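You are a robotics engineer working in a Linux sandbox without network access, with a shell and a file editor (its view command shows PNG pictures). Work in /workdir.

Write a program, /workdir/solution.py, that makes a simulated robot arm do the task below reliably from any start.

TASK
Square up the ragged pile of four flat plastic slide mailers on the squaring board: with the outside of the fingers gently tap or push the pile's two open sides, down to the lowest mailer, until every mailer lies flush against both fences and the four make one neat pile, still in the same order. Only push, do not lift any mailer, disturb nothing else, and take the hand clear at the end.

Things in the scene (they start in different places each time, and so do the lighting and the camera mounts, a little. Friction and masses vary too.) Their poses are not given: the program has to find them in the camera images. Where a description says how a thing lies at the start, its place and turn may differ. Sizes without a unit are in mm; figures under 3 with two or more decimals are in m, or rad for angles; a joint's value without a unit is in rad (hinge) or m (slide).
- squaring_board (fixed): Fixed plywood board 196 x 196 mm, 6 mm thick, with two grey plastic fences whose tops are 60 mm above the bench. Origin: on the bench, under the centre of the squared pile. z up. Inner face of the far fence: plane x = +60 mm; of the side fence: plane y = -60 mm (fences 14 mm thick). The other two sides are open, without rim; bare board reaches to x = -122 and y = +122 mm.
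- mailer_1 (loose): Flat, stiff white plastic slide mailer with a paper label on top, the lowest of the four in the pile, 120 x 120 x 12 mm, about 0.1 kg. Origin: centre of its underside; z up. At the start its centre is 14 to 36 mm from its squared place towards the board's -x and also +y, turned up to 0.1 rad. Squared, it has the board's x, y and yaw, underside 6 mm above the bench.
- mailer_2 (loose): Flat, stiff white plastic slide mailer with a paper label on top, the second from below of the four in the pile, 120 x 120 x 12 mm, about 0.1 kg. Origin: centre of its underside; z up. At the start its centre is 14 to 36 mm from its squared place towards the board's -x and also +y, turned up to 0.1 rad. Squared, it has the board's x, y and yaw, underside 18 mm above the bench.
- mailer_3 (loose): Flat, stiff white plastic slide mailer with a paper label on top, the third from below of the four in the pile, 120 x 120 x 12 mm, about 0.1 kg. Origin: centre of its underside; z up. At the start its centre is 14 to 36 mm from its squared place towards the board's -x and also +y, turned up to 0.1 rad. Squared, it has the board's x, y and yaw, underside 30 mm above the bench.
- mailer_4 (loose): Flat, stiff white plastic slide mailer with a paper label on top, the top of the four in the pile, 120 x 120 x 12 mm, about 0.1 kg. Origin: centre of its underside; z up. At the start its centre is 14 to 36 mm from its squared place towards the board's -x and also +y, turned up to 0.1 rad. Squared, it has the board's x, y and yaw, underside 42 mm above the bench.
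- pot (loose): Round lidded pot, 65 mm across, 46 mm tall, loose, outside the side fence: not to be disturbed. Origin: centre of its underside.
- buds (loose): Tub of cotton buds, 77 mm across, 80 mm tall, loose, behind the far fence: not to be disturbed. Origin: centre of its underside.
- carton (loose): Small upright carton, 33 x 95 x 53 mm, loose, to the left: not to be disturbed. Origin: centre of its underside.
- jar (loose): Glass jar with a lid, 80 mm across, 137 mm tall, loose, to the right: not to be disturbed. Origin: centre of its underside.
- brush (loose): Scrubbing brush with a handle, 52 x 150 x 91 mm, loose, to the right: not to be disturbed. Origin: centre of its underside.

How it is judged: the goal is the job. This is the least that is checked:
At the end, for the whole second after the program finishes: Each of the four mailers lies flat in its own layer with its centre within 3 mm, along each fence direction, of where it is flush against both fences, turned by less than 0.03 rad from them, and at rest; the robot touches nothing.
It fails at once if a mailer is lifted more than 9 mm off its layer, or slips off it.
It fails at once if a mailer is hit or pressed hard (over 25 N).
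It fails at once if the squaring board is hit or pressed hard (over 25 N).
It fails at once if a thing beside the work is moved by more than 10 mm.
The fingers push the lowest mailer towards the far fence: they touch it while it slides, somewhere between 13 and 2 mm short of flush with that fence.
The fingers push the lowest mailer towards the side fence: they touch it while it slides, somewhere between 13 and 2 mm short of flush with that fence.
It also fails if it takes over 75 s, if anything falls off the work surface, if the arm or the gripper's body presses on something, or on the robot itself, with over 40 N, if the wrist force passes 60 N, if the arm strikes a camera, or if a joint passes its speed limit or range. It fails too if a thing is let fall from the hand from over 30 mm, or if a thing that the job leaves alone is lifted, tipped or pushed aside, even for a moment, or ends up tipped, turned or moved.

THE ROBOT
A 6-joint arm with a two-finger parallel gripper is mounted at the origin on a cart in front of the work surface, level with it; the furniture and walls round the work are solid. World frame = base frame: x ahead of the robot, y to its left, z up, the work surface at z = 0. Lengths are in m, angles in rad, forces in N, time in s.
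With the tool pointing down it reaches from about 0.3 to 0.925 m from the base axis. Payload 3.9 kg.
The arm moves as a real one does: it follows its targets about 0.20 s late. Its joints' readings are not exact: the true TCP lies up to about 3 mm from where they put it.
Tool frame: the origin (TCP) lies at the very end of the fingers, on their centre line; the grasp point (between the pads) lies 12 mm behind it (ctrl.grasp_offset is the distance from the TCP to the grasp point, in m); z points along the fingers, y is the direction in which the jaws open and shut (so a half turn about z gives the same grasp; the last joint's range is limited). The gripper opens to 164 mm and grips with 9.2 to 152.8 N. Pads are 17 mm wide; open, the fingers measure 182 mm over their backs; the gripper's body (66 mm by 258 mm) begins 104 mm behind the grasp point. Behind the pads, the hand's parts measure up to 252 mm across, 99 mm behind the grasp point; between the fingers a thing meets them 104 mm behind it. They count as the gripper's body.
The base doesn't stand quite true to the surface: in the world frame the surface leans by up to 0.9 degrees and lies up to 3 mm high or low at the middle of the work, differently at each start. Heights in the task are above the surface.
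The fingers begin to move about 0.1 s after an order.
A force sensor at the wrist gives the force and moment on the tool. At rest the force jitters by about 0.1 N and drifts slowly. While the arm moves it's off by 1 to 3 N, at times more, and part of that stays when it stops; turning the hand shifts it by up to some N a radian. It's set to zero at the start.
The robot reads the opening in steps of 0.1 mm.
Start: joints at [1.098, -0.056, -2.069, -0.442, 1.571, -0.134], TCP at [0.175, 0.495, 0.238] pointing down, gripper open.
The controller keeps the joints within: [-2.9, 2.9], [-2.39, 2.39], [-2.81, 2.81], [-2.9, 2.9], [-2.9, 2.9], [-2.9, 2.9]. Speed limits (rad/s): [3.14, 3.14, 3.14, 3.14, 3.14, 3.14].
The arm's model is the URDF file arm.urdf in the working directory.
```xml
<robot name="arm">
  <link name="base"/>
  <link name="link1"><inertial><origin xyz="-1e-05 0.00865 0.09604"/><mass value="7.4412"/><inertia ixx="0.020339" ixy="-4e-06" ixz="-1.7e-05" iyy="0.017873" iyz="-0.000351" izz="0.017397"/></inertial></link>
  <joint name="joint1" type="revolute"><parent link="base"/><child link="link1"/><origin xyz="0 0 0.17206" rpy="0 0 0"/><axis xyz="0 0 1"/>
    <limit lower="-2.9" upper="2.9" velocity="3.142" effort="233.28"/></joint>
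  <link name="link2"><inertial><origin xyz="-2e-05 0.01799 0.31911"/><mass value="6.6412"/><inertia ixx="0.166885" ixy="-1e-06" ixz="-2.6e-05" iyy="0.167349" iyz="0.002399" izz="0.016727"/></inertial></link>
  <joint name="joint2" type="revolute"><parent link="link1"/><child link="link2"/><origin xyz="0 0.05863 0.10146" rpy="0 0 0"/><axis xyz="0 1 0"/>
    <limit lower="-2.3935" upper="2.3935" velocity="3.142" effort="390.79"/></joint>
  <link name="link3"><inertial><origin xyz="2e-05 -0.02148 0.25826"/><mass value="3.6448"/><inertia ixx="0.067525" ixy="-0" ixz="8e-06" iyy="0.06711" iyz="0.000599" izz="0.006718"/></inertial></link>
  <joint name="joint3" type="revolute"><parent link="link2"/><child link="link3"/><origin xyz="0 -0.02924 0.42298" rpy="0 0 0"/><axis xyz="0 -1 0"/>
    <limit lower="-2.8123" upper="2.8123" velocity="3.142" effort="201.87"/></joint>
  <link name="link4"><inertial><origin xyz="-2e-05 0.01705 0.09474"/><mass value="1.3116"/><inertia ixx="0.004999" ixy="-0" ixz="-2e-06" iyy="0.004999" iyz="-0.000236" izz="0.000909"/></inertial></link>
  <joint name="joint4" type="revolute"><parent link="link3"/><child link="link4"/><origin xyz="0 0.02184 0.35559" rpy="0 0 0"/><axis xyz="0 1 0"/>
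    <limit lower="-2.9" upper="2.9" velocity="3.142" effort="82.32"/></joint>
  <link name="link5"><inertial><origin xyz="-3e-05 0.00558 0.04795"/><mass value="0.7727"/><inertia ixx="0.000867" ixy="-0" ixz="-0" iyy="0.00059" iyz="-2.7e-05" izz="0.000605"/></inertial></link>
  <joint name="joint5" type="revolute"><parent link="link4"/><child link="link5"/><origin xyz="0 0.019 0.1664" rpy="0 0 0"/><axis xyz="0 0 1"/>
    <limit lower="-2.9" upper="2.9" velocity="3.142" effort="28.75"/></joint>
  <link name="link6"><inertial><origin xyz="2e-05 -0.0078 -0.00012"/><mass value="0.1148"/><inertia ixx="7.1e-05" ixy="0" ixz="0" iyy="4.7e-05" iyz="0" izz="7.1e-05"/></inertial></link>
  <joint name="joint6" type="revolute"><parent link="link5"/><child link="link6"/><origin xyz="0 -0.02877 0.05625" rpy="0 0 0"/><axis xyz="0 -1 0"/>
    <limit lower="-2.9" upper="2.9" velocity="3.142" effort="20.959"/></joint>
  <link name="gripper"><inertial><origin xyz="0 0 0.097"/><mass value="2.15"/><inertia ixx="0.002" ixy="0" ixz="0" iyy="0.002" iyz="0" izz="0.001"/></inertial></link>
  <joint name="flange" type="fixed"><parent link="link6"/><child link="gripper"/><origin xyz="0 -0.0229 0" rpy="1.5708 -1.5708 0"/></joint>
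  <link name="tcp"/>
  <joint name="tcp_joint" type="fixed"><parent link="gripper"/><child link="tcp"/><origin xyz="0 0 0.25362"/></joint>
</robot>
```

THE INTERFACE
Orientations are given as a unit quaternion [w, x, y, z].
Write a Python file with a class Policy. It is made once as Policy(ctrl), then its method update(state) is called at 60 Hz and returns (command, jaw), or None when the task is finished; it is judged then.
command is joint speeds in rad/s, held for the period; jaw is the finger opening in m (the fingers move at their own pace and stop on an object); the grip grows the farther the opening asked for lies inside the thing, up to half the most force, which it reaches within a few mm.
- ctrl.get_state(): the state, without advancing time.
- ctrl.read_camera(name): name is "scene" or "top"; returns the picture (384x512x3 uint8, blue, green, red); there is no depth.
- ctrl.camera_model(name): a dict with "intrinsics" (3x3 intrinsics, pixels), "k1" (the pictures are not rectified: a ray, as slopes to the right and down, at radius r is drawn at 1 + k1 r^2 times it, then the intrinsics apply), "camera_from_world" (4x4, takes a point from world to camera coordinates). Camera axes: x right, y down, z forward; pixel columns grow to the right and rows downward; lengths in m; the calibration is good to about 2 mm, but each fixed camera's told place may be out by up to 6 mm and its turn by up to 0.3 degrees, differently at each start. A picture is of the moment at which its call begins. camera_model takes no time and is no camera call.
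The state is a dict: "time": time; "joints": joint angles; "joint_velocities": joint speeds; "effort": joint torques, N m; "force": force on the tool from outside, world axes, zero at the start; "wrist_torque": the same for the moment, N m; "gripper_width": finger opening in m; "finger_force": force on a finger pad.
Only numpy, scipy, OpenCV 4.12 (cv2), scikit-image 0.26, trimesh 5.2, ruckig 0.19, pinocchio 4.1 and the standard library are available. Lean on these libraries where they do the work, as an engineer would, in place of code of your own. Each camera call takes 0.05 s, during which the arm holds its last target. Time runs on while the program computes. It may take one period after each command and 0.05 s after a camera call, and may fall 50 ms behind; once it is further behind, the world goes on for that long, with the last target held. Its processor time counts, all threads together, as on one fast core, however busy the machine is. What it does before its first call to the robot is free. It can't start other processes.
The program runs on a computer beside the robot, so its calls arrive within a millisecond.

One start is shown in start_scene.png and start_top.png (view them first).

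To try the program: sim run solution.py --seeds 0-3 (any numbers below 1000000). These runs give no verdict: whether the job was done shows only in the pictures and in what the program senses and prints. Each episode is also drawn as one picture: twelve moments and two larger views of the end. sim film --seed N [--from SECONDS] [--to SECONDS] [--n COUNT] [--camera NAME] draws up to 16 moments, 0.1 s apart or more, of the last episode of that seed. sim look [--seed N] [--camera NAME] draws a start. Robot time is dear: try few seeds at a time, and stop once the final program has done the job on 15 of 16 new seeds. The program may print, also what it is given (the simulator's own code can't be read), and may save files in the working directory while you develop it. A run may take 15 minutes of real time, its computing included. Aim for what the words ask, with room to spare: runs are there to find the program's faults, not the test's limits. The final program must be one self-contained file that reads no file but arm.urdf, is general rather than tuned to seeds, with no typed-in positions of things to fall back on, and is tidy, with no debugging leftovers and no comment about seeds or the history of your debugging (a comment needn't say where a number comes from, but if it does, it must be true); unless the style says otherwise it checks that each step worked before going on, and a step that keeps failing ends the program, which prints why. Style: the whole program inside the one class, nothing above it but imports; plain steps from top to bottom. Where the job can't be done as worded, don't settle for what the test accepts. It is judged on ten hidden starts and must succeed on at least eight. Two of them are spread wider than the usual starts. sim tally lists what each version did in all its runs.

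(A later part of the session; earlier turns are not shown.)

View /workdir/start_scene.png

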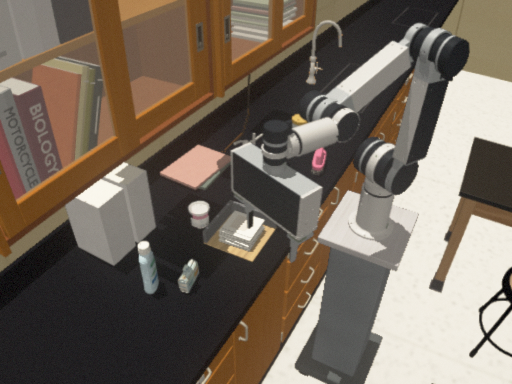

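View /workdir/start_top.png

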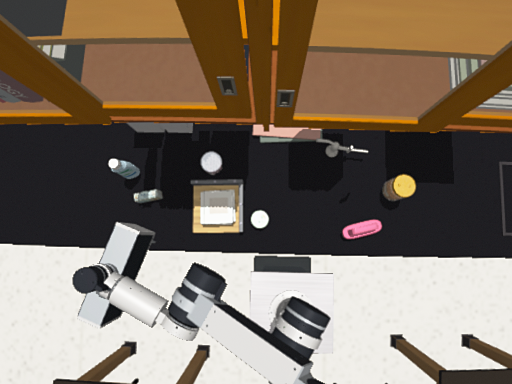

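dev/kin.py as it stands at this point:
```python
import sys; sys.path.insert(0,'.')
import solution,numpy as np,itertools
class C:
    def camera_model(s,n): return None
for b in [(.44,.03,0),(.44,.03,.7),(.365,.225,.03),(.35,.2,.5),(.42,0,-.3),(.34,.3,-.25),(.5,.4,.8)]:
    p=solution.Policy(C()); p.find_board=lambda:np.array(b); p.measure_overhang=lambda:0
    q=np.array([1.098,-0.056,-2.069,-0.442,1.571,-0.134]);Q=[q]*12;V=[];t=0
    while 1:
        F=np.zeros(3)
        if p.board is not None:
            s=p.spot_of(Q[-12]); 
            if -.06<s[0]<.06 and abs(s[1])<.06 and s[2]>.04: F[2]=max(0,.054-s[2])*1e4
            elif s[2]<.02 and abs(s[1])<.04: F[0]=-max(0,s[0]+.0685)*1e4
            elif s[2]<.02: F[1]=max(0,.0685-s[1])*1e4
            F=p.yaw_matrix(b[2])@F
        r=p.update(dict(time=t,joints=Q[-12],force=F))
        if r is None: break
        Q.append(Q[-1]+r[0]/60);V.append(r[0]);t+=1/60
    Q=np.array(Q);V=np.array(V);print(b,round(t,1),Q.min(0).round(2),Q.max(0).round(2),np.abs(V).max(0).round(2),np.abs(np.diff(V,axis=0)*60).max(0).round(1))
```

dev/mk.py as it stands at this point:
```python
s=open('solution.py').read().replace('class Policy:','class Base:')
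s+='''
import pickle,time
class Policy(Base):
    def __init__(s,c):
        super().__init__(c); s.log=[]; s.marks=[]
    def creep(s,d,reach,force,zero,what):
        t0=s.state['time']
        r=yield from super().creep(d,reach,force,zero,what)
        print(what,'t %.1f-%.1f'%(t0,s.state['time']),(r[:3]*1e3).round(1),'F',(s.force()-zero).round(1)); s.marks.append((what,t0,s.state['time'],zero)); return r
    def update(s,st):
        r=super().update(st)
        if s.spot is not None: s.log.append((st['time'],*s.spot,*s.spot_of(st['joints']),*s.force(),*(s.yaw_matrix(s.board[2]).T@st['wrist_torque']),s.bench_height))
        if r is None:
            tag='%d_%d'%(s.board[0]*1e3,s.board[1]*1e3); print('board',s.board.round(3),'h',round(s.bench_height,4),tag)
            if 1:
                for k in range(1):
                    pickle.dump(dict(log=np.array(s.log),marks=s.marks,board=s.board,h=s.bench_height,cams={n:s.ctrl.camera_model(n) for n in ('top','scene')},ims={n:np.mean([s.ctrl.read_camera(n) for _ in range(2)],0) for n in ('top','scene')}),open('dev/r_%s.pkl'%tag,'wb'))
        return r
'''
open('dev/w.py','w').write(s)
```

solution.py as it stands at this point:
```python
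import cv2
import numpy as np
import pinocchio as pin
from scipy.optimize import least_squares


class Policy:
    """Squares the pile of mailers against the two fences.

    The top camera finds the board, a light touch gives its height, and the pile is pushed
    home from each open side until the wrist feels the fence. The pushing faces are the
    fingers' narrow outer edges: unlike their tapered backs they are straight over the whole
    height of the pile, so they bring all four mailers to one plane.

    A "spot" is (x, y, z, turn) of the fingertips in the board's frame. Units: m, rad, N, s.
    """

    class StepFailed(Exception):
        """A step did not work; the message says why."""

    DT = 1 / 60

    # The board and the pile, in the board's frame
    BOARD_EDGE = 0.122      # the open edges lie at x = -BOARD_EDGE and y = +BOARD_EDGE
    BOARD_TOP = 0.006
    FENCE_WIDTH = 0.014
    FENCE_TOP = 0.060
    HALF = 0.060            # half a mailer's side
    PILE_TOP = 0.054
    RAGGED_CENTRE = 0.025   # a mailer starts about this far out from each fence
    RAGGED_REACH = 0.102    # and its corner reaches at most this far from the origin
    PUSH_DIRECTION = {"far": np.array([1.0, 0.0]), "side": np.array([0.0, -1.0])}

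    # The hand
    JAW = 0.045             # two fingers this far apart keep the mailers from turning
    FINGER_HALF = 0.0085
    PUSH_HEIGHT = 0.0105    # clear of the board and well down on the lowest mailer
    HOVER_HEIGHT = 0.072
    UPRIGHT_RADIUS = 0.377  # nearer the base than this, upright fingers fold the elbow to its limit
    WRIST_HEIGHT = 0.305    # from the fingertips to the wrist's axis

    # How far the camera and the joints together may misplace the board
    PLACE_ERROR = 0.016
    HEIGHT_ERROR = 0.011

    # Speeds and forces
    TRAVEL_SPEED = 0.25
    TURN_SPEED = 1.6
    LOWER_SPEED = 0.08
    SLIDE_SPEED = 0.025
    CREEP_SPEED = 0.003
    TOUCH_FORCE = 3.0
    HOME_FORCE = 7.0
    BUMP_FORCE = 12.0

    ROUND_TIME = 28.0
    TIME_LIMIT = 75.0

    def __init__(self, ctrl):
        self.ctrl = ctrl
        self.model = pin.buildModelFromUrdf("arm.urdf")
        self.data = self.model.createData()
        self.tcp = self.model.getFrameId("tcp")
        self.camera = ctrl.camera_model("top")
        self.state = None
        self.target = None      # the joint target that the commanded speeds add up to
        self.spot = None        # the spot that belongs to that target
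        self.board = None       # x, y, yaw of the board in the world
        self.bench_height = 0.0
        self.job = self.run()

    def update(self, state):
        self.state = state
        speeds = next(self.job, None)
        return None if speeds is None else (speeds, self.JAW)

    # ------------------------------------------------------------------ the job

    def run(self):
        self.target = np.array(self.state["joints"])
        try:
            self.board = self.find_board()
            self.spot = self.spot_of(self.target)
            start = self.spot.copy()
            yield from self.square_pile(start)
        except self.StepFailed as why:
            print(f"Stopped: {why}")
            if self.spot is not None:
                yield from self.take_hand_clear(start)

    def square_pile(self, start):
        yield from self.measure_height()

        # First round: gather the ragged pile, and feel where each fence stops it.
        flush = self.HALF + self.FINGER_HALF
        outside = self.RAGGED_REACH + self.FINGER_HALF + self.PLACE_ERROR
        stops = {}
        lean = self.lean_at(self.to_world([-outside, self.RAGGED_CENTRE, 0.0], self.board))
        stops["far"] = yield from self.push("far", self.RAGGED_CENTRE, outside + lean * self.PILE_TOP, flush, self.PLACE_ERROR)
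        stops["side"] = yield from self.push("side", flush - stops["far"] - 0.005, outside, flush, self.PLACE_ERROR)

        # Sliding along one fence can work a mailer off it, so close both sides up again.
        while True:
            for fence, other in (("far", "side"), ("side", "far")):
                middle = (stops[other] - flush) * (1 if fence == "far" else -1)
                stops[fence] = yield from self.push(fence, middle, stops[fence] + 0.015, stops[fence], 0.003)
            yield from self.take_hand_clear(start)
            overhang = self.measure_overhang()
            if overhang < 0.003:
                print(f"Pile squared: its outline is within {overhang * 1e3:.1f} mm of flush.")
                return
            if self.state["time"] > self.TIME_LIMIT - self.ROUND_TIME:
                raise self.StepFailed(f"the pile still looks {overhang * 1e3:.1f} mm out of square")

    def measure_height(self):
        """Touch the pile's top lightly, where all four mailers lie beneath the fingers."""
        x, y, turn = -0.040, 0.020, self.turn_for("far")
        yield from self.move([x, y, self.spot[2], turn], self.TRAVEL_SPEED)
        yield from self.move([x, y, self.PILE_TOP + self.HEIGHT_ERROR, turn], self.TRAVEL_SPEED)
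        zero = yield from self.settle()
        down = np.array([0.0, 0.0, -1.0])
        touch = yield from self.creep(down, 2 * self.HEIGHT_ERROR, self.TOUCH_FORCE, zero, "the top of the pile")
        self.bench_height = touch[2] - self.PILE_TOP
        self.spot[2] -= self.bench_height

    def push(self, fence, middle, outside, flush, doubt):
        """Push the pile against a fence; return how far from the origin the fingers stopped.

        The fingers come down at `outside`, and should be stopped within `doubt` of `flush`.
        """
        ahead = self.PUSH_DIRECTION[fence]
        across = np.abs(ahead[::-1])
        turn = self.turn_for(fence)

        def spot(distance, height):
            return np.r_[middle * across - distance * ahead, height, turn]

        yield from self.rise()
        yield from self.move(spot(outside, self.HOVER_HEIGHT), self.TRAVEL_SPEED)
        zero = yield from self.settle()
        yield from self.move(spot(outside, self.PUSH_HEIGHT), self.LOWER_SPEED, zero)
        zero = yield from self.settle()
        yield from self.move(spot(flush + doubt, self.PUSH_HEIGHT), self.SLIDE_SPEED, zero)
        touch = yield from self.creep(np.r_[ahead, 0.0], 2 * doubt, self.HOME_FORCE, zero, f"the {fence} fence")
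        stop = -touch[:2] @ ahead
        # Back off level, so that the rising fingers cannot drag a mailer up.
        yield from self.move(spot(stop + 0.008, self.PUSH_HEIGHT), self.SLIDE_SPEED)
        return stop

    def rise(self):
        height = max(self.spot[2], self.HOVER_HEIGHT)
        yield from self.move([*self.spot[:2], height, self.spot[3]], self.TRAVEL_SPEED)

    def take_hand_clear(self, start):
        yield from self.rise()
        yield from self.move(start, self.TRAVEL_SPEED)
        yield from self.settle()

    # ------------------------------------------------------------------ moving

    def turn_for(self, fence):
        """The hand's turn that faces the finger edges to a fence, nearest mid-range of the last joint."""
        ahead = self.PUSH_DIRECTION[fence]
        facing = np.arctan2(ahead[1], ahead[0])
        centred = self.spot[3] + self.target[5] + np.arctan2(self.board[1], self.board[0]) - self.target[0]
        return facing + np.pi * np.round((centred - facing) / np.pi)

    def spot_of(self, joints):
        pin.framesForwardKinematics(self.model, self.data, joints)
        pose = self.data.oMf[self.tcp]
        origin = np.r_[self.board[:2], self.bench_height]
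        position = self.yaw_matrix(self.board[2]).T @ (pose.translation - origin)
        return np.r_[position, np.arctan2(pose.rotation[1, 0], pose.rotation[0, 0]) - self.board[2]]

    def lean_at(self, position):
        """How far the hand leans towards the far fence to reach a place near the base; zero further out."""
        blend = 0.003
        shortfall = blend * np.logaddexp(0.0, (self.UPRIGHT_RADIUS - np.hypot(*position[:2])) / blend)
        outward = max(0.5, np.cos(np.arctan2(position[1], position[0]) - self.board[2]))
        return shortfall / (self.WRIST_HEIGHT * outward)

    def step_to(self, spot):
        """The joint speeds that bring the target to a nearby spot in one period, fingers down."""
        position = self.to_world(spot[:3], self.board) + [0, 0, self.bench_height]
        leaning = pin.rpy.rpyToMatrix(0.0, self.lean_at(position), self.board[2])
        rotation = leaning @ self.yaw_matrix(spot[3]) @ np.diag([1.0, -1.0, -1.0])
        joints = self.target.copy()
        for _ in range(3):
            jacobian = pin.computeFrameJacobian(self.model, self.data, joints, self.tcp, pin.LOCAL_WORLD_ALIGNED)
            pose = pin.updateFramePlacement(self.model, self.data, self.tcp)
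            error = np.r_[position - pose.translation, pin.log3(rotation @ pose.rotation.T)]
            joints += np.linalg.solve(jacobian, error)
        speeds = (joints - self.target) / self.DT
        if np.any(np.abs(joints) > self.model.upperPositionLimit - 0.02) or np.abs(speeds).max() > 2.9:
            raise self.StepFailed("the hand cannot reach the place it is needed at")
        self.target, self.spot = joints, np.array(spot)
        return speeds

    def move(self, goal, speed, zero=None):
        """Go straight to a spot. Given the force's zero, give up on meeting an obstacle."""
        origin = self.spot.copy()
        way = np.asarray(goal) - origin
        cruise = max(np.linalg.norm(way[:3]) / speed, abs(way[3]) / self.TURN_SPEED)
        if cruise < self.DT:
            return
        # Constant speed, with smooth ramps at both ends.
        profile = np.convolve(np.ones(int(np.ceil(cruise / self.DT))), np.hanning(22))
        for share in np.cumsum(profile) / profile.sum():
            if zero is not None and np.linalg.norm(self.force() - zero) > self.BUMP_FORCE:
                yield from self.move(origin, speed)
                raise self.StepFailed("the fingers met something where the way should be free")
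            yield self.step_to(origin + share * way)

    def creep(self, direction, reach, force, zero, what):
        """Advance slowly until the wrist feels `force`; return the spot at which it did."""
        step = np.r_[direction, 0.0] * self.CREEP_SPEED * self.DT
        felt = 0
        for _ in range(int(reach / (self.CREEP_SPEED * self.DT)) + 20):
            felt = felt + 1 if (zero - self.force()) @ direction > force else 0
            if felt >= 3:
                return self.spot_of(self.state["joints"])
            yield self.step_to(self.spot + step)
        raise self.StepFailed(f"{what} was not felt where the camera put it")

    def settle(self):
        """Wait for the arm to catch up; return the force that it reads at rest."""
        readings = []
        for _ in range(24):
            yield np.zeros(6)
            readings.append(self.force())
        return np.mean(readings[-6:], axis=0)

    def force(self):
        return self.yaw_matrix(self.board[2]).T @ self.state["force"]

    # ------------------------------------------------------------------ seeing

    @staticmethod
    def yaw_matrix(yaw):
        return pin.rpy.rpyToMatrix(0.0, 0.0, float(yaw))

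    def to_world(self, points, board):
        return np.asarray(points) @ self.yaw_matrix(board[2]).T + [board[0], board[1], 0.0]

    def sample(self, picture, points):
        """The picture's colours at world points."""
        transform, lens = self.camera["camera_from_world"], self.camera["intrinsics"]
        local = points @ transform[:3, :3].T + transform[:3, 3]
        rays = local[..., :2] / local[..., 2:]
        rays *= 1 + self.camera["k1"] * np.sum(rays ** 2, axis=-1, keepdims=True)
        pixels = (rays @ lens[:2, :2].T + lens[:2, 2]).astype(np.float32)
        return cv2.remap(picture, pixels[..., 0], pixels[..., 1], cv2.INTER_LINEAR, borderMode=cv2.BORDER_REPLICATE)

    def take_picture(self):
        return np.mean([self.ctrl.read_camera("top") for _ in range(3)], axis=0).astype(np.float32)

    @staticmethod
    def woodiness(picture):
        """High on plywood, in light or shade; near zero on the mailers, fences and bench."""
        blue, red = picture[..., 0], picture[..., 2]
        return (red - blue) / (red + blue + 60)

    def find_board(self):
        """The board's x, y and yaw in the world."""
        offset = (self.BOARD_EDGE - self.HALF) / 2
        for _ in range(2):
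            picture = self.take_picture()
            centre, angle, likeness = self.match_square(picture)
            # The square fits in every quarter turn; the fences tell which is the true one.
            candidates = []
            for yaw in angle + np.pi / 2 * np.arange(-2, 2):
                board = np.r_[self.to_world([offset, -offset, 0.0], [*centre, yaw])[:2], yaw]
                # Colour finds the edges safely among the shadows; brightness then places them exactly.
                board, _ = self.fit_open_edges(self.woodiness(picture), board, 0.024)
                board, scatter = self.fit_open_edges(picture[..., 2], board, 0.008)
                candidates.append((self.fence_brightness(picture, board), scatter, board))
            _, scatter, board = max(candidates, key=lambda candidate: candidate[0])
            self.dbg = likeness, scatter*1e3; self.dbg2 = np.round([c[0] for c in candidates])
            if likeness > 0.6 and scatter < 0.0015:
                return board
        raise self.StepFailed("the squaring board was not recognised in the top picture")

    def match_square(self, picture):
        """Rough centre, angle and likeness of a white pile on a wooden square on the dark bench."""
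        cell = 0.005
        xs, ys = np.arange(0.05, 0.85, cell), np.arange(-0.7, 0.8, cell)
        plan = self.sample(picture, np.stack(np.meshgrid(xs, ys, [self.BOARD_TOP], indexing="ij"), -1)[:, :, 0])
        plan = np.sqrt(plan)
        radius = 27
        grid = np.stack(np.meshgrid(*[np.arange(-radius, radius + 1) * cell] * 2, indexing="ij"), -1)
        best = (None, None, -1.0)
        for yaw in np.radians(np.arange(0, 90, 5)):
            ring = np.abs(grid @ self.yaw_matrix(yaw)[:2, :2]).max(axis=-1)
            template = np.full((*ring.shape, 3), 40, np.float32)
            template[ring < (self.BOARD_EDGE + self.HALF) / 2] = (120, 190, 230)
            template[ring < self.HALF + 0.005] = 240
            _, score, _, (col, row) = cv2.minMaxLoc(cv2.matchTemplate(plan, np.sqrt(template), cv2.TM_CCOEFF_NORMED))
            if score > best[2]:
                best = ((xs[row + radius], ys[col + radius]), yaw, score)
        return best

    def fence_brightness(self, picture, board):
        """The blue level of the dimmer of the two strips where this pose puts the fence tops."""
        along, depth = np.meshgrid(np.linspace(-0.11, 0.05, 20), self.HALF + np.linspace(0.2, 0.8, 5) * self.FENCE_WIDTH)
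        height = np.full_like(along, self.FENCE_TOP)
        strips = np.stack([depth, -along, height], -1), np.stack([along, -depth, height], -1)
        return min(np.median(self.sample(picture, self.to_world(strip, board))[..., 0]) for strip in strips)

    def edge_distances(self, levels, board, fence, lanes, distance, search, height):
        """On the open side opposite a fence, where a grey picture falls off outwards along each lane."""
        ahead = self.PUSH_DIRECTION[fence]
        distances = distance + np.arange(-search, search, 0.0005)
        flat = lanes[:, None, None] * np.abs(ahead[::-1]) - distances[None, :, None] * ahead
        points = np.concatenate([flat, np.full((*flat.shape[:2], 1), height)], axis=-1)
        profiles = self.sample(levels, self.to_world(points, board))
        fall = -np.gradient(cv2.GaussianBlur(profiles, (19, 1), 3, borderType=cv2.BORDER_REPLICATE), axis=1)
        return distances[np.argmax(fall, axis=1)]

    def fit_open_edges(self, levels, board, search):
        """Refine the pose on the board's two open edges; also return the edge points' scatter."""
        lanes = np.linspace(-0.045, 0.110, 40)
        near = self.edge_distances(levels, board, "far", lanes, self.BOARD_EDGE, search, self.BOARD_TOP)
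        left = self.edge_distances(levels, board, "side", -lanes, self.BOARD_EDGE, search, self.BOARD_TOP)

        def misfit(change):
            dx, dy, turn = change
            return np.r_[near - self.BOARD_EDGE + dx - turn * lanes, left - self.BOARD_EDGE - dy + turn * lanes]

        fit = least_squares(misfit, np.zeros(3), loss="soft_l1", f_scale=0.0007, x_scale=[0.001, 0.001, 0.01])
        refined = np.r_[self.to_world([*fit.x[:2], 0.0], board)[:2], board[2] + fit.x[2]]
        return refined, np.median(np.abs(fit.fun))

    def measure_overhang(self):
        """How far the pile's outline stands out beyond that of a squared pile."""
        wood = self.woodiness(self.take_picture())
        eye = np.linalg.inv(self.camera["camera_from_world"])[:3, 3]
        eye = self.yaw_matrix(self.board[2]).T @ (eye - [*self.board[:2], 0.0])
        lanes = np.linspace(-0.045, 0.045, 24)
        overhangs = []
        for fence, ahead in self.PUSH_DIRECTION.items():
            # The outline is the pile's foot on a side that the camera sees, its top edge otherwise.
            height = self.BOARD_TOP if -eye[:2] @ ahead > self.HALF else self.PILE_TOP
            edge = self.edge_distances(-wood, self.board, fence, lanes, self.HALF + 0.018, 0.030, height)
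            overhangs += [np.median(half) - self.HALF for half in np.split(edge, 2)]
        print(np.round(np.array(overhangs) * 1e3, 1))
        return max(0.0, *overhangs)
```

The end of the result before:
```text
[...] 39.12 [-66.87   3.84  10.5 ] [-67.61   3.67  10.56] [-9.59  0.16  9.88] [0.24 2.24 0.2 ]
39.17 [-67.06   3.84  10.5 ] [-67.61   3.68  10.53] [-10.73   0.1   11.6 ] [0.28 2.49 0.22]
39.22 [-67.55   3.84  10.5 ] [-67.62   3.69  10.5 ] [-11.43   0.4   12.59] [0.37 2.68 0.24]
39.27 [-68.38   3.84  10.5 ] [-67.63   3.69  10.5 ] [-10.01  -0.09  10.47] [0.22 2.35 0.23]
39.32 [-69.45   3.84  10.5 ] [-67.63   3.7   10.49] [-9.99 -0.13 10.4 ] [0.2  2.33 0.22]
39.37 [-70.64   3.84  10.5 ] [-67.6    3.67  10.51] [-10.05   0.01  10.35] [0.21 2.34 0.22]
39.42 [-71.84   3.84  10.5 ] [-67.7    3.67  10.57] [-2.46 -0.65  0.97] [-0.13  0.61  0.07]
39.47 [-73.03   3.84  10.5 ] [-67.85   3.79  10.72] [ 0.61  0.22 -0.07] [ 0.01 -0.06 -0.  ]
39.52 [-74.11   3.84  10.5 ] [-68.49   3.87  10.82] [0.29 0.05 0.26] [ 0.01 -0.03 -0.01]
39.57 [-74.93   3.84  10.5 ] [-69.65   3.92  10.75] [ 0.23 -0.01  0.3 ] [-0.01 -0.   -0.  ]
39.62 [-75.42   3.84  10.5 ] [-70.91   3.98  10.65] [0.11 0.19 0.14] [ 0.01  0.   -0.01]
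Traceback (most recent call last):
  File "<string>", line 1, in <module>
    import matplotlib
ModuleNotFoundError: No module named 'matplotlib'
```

```bash
cd /workdir; python - <<'E'
s=open('solution.py').read()
a=s.index("    # The hand\n"); b=s.index("    # ------------------------------------------------------------------ moving")
s=s[:a]+'''    # The hand
    JAW = 0.045             # two fingers this far apart keep the mailers from turning
    FINGER_HALF = 0.0085
    FLUSH = HALF + FINGER_HALF  # the fingers' distance from the origin when the pile is home
    PUSH_HEIGHT = 0.0105    # clear of the board and well down on the lowest mailer
    HOVER_HEIGHT = 0.072
    UPRIGHT_RADIUS = 0.377  # nearer the base than this, upright fingers fold the elbow to its limit
    WRIST_HEIGHT = 0.305    # from the fingertips to the wrist's axis

    # How far the board may be from where it is thought to be
    SEEN_ERROR = 0.015
    FELT_ERROR = 0.002
    HEIGHT_ERROR = 0.011

    # Speeds. The arm is stiff and follows late, so it has to meet anything solid at a crawl.
    TRAVEL_SPEED = 0.25
    TURN_SPEED = 1.6
    LOWER_SPEED = 0.1
    SLIDE_SPEED = 0.025
    PROBE_SPEED = 0.003
    CREEP_SPEED = 0.002
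    PRESS_SPEED = 0.0005

    # Forces
    TOUCH_FORCE = 2.5
    CLIMB_FORCE = 1.2       # a quick rise by this much may be a fence
    HOME_FORCE = 9.0        # more than it takes to slide the mailers
    BUMP_FORCE = 13.0

    OVERHANG_LIMIT = 0.002
    LAST_RETRY_TIME = 59.0

    def __init__(self, ctrl):
        self.ctrl = ctrl
        self.model = pin.buildModelFromUrdf("arm.urdf")
        self.data = self.model.createData()
        self.tcp = self.model.getFrameId("tcp")
        self.camera = ctrl.camera_model("top")
        self.state = None
        self.home = None            # the joints at the start, clear of the work and of the camera's view
        self.target = None          # the joint target that the commanded speeds add up to
        self.spot = None            # the spot that belongs to that target
        self.board = None           # x, y, yaw of the board in the world, as the camera sees it
        self.shift = np.zeros(3)    # what touch adds to that, in the board's frame
        self.job = self.run()

    def update(self, state):
        self.state = state
        speeds = next(self.job, None)
        return None if speeds is None else (speeds, self.JAW)

    # ------------------------------------------------------------------ the job

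    def run(self):
        self.home = self.target = np.array(self.state["joints"])
        try:
            self.board = self.find_board()
            self.spot = self.spot_of(self.target)
            yield from self.measure_height()

            # Gather the ragged pile, feeling where each fence really is.
            yield from self.push("far", self.RAGGED_CENTRE, self.RAGGED_OVERHANG, self.SEEN_ERROR)
            yield from self.push("side", 0.0, self.RAGGED_OVERHANG, self.SEEN_ERROR)

            # Sliding along one fence can work a mailer off it, so close both sides up again.
            yield from self.push("far", 0.0, 0.012, self.FELT_ERROR)
            yield from self.push("side", 0.0, 0.012, self.FELT_ERROR)
            yield from self.take_hand_clear()

            # Look at the result, and push again on a side that stands out.
            fence, overhang = self.measure_overhang()
            while overhang > self.OVERHANG_LIMIT:
                if self.state["time"] > self.LAST_RETRY_TIME:
                    raise self.StepFailed(f"the pile still looks {overhang * 1e3:.1f} mm short of the {fence} fence")
                yield from self.push(fence, 0.0, overhang + 0.012, self.FELT_ERROR)
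                yield from self.take_hand_clear()
                fence, overhang = self.measure_overhang()
            print(f"Pile squared: both fences felt, outline at most {overhang * 1e3:+.1f} mm from flush.")
        except self.StepFailed as why:
            print(f"Stopped: {why}.")
            if self.spot is not None:
                yield from self.take_hand_clear()

    def measure_height(self):
        """Touch the pile's top lightly, where all four mailers lie beneath the fingers."""
        x, y, turn = -0.040, 0.020, self.turn_for("far")
        yield from self.move([x, y, self.spot[2], turn], self.TRAVEL_SPEED)
        yield from self.move([x, y, self.PILE_TOP + self.HEIGHT_ERROR, turn], self.TRAVEL_SPEED)
        zero = yield from self.settle()
        down = np.array([0.0, 0.0, -1.0])
        if not (yield from self.creep(down, 2 * self.HEIGHT_ERROR, self.PROBE_SPEED, self.TOUCH_FORCE, zero)):
            raise self.StepFailed("the top of the pile was not felt where the camera put it")
        self.learn_from_touch(down, -self.PILE_TOP)

    def push(self, fence, middle, overhang, error):
        """Push the pile home against a fence, the fingers centred at `middle` along it.

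        The pile may stand out by `overhang`, and the fence may be misplaced by `error`.
        """
        ahead = self.PUSH_DIRECTION[fence]
        turn = self.turn_for(fence)

        def spot(gap, height):
            return np.r_[middle * np.abs(ahead[::-1]) - (self.FLUSH + gap) * ahead, height, turn]

        # Come down beside the pile; leaning fingers need a little more room.
        gap = overhang + error
        gap += self.PILE_TOP * self.lean_at(self.to_world(spot(gap, 0.0)[:3], self.board))
        yield from self.rise()
        yield from self.move(spot(gap, self.HOVER_HEIGHT), self.TRAVEL_SPEED)
        zero = yield from self.settle()
        yield from self.move(spot(gap, self.PUSH_HEIGHT), self.LOWER_SPEED, zero)
        zero = yield from self.settle()

        # Slide the mailers most of the way, then creep until the fence stops them.
        yield from self.move(spot(error, self.PUSH_HEIGHT), self.SLIDE_SPEED, zero)
        direction = np.r_[ahead, 0.0]
        felt = yield from self.creep(direction, error + self.SEEN_ERROR, self.CREEP_SPEED, self.HOME_FORCE, zero)
        if felt:
            self.learn_from_touch(direction, -self.FLUSH)

        # Back off level, so that the rising fingers cannot drag a mailer up.
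        yield from self.move(self.spot - 0.008 * np.r_[direction, 0.0], self.LOWER_SPEED)
        if not felt:
            raise self.StepFailed(f"the {fence} fence was not felt where it was expected")

    def learn_from_touch(self, direction, expected):
        """Shift the board's frame so that the fingers, now in contact, are `expected` along `direction`."""
        change = (self.spot_of(self.state["joints"])[:3] @ direction - expected) * direction
        self.shift += change
        self.spot[:3] -= change

    def rise(self):
        height = max(self.spot[2], self.HOVER_HEIGHT)
        yield from self.move([*self.spot[:2], height, self.spot[3]], self.TRAVEL_SPEED)

    def take_hand_clear(self):
        home = self.spot_of(self.home)
        yield from self.move([*self.spot[:2], self.HOVER_HEIGHT, self.spot[3]], self.TRAVEL_SPEED)
        yield from self.move(home, self.TRAVEL_SPEED)
        yield from self.settle()

'''+s[b:]
s=s.replace('''        home = self.spot_of(self.home)
        yield from self.move([*self.spot[:2], self.HOVER_HEIGHT, self.spot[3]], self.TRAVEL_SPEED)
        yield from self.move(home, self.TRAVEL_SPEED)
''','''        yield from self.rise()
        yield from self.move(self.spot_of(self.home), self.TRAVEL_SPEED)
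''')
s=s.replace("RAGGED_REACH = 0.102    # and its corner reaches at most this far from the origin","RAGGED_OVERHANG = 0.042  # and its corner at most this far")
s=s.replace('''        origin = np.r_[self.board[:2], self.bench_height]
        position = self.yaw_matrix(self.board[2]).T @ (pose.translation - origin)
''','''        position = self.yaw_matrix(self.board[2]).T @ (pose.translation - [*self.board[:2], 0.0]) - self.shift
''').replace("self.to_world(spot[:3], self.board) + [0, 0, self.bench_height]","self.to_world(spot[:3] + self.shift, self.board)")
a=s.index("    def creep("); b=s.index("    def settle")
s=s[:a]+'''    def creep(self, direction, reach, speed, force, zero):
        """Advance up to `reach`, slowing while the resistance climbs; return whether it got to `force`."""
        resistance = []
        deadline = self.state["time"] + reach / speed + 3.0
        while reach > 0 and self.state["time"] < deadline:
            resistance.append((zero - self.force()) @ direction)
            now, earlier = np.mean(resistance[-2:]), np.mean(resistance[-30:][:15])
            if now > force:
                return True
            step = (self.PRESS_SPEED if now - earlier > self.CLIMB_FORCE else speed) * self.DT
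            reach -= step
            yield self.step_to(self.spot + step * np.r_[direction, 0.0])
        return False

'''+s[b:]
s=s.replace('''        """How far the pile's outline stands out beyond that of a squared pile."""''','''        """The fence from which the pile's outline stands off furthest, and by how much."""''')
s=s.replace("overhangs = []","overhangs = {}").replace('''            overhangs += [np.median(half) - self.HALF for half in np.split(edge, 2)]
        print(np.round(np.array(overhangs) * 1e3, 1))
        return max(0.0, *overhangs)''','''            overhangs[fence] = max(np.median(half) for half in np.split(edge, 2)) - self.HALF
        return max(overhangs.items(), key=lambda item: item[1])''')
s=s.replace("            self.dbg = likeness, scatter*1e3; self.dbg2 = np.round([c[0] for c in candidates])\n","")
open('solution.py','w').write(s)
E
cat > dev/mk.py <<'E'
s=open('solution.py').read().replace('class Policy:','class Base:')
s+='''
import pickle,time
class Policy(Base):
    def __init__(s,c):
        super().__init__(c); s.log=[]; s.marks=[]
    def creep(s,d,reach,speed,force,zero):
        t0=s.state['time']
        r=yield from super().creep(d,reach,speed,force,zero)
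        s.marks.append((d,t0,s.state['time'],zero,s.spot_of(s.state['joints'])[:3]@d)); return r
    def run(s):
        yield from super().run()
        print('end',round(s.state['time'],1))
        for i in range(60): yield np.array([.6*2*np.sin(np.pi*i/60)**2,0,0,0,0,0])
        for i in range(30): yield np.zeros(6)
    def update(s,st):
        r=super().update(st)
        if s.spot is not None: s.log.append((st['time'],*s.spot,*s.spot_of(st['joints']),*s.force(),*(s.yaw_matrix(s.board[2]).T@st['wrist_torque']),*st['joints']))
        if r is None:
            L=np.array(s.log)
            for d,t0,t1,z,p in s.marks:
                F=L[:,9:12]-z; pk=np.linalg.norm(F[(L[:,0]>t1-.5)&(L[:,0]<t1+.6)],axis=1).max()
                sl=-(F@d)[(L[:,0]>t0-1.5)&(L[:,0]<t1-.9)]
                print(d,'t %.1f-%.1f at %.2f peak %.1f slide max %.1f'%(t0,t1,p*1e3,pk,sl.max() if len(sl) else 0))
            tag='%d_%d'%(s.board[0]*1e3,s.board[1]*1e3); print('board',s.board.round(3),'shift',(s.shift*1e3).round(1),'q3',L[:,17].min().round(3),tag)
            pickle.dump(dict(log=L,marks=s.marks,board=s.board,shift=s.shift,cams={n:s.ctrl.camera_model(n) for n in ('top','scene')},ims={n:np.mean([s.ctrl.read_camera(n) for _ in range(2)],0) for n in ('top','scene')}),open('dev/r_%s.pkl'%tag,'wb'))
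        return r
'''
open('dev/w.py','w').write(s)
E
rm dev/r_*; sed -i "s/lambda:0/lambda:('far',0)/" dev/kin.py; python dev/kin.py | cut -c1-60; python dev/mk.py; sim run dev/w.py --seeds 12,14,23,58
cat > dev/end.py <<'E'
import pickle,glob,cv2,numpy as np,sys,os
out=[]
for f in sorted(glob.glob('dev/r_*.pkl'),key=os.path.getmtime)[-int(sys.argv[1]):]:
    d=pickle.load(open(f,'rb'));row=[]
    for n in ('top','scene'):
        m=d['cams'][n];c=m['camera_from_world']@np.r_[d['board'][:2],.03,1];u=c[:2]/c[2];u*=1+m['k1']*u@u if 0 else 1+m['k1']*(u@u);u=u*m['intrinsics'][0,0]+m['intrinsics'][:2,2]
        im=cv2.resize(cv2.getRectSubPix(d['ims'][n].astype(np.uint8),(70,70),tuple(map(float,u.round()))),None,fx=6,fy=6,interpolation=cv2.INTER_CUBIC);cv2.putText(im,f[6:-4],(4,16),0,.6,(0,255,0));row.append(im)
    out.append(np.hstack(row))
if len(out)%2: out.append(out[0]*0)
cv2.imwrite('dev/v.png',np.vstack([np.hstack(out[i:i+2]) for i in range(0,len(out),2)]))
E
python dev/end.py 4
```

View /workdir/dev/v.png

```text
Pile squared: both fences felt, outline at most +0.0 mm from
(0.44, 0.03, 0) 55.0 [-0.11 -0.46 -2.78 -1.54  1.56 -1.51] [
Pile squared: both fences felt, outline at most +0.0 mm from
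(0.44, 0.03, 0.7) 55.0 [-0.24 -0.47 -2.78 -1.54  1.37 -0.94]
Pile squared: both fences felt, outline at most +0.0 mm from
(0.365, 0.225, 0.03) 53.3 [ 0.44 -0.38 -2.78 -1.54  1.57 -1.
Pile squared: both fences felt, outline at most +0.0 mm from
(0.35, 0.2, 0.5) 54.1 [ 0.33 -0.48 -2.75 -1.48  1.53 -1.56] 
Pile squared: both fences felt, outline at most +0.0 mm from
(0.42, 0, -0.3) 55.4 [-0.15 -0.48 -2.78 -1.45  1.57 -1.29] [
Pile squared: both fences felt, outline at most +0.0 mm from
(0.34, 0.3, -0.25) 52.4 [ 0.66 -0.25 -2.68 -1.47  1.57 -0.67
Pile squared: both fences felt, outline at most +0.0 mm from
(0.5, 0.4, 0.8) 52.9 [ 0.53 -0.06 -2.4  -1.27  1.57 -0.27] [
seed 12: ran (57.53 s, 0.29 s of it while the program computed)
  peaks (forces smoothed over 0.04 s; joint_speed as a share of its limit): {'wrist_N': 13.84, 'joint_speed': 0.51}
  printed:
    Pile squared: both fences felt, outline at most +0.8 mm from flush.
    end 54.4
    [ 0.  0. -1.] t 3.0-8.2 at -50.51 peak 8.1 slide max 2.7
    [1. 0. 0.] t 13.1-18.3 at -74.40 peak 13.4 slide max 7.6
    [ 0. -1.  0.] t 24.4-34.4 at -64.86 peak 9.6 slide max 5.4
    [1. 0. 0.] t 39.4-43.6 at -64.61 peak 13.6 slide max 7.5
    [ 0. -1.  0.] t 48.5-51.5 at -68.17 peak 9.6 slide max 5.8
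    board [ 0.367  0.368 -0.007] shift [-2.  -4.  -3.5] q3 -2.553 367_368
seed 14: ran (60.33 s, 0.34 s of it while the program computed)
  peaks (forces smoothed over 0.04 s; joint_speed as a share of its limit): {'wrist_N': 14.73, 'joint_speed': 0.61}
  printed:
    Pile squared: both fences felt, outline at most -0.7 mm from flush.
    end 57.2
    [ 0.  0. -1.] t 4.4-8.9 at -52.47 peak 7.3 slide max 2.7
    [1. 0. 0.] t 14.2-18.2 at -77.31 peak 11.0 slide max 6.8
    [ 0. -1.  0.] t 24.3-35.1 at -64.24 peak 11.1 slide max 8.1
    [1. 0. 0.] t 40.1-45.1 at -61.99 peak 14.9 slide max 5.5
    [ 0. -1.  0.] t 50.1-53.4 at -66.14 peak 14.1 slide max 4.3
    board [0.456 0.045 0.584] shift [-2.3 -6.6 -1.5] q3 -2.78 455_44
seed 23: ran (53.71 s, 0.34 s of it while the program computed)
  peaks (forces smoothed over 0.04 s; joint_speed as a share of its limit): {'wrist_N': 14.85, 'joint_speed': 0.49}
  printed:
    Pile squared: both fences felt, outline at most +1.0 mm from flush.
    end 50.6
    [ 0.  0. -1.] t 3.6-7.8 at -53.75 peak 6.7 slide max 2.5
    [1. 0. 0.] t 12.7-14.8 at -80.43 peak 13.4 slide max 3.0
    [ 0. -1.  0.] t 20.9-28.1 at -70.68 peak 10.2 slide max 7.0
    [1. 0. 0.] t 33.1-39.4 at -59.49 peak 15.2 slide max 7.6
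    [ 0. -1.  0.] t 44.3-47.2 at -68.54 peak 9.9 slide max 6.0
    board [ 0.486  0.278 -0.056] shift [-2.9  2.2 -0.3] q3 -2.502 486_278
seed 58: ran (55.72 s, 0.38 s of it while the program computed)
  peaks (forces smoothed over 0.04 s; joint_speed as a share of its limit): {'wrist_N': 14.34, 'joint_speed': 0.48}
  printed:
    Pile squared: both fences felt, outline at most +0.5 mm from flush.
    end 52.5
    [ 0.  0. -1.] t 3.5-8.1 at -52.19 peak 7.3 slide max 2.6
    [1. 0. 0.] t 13.4-20.7 at -70.42 peak 10.0 slide max 5.4
    [ 0. -1.  0.] t 26.9-35.4 at -69.16 peak 9.7 slide max 5.6
    [1. 0. 0.] t 40.5-41.7 at -69.90 peak 14.4 slide max 0.4
    [ 0. -1.  0.] t 46.7-49.4 at -68.52 peak 9.8 slide max 5.9
    board [0.37  0.214 0.038] shift [-3.3  0.7 -1.8] q3 -2.78 370_213
seed 12 drawn, picture: /workdir/pics/film_8_12.png
seed 14 drawn, picture: /workdir/pics/film_8_14.png
seed 23 drawn, picture: /workdir/pics/film_8_23.png
seed 58 drawn, picture: /workdir/pics/film_8_58.png
4 run
```

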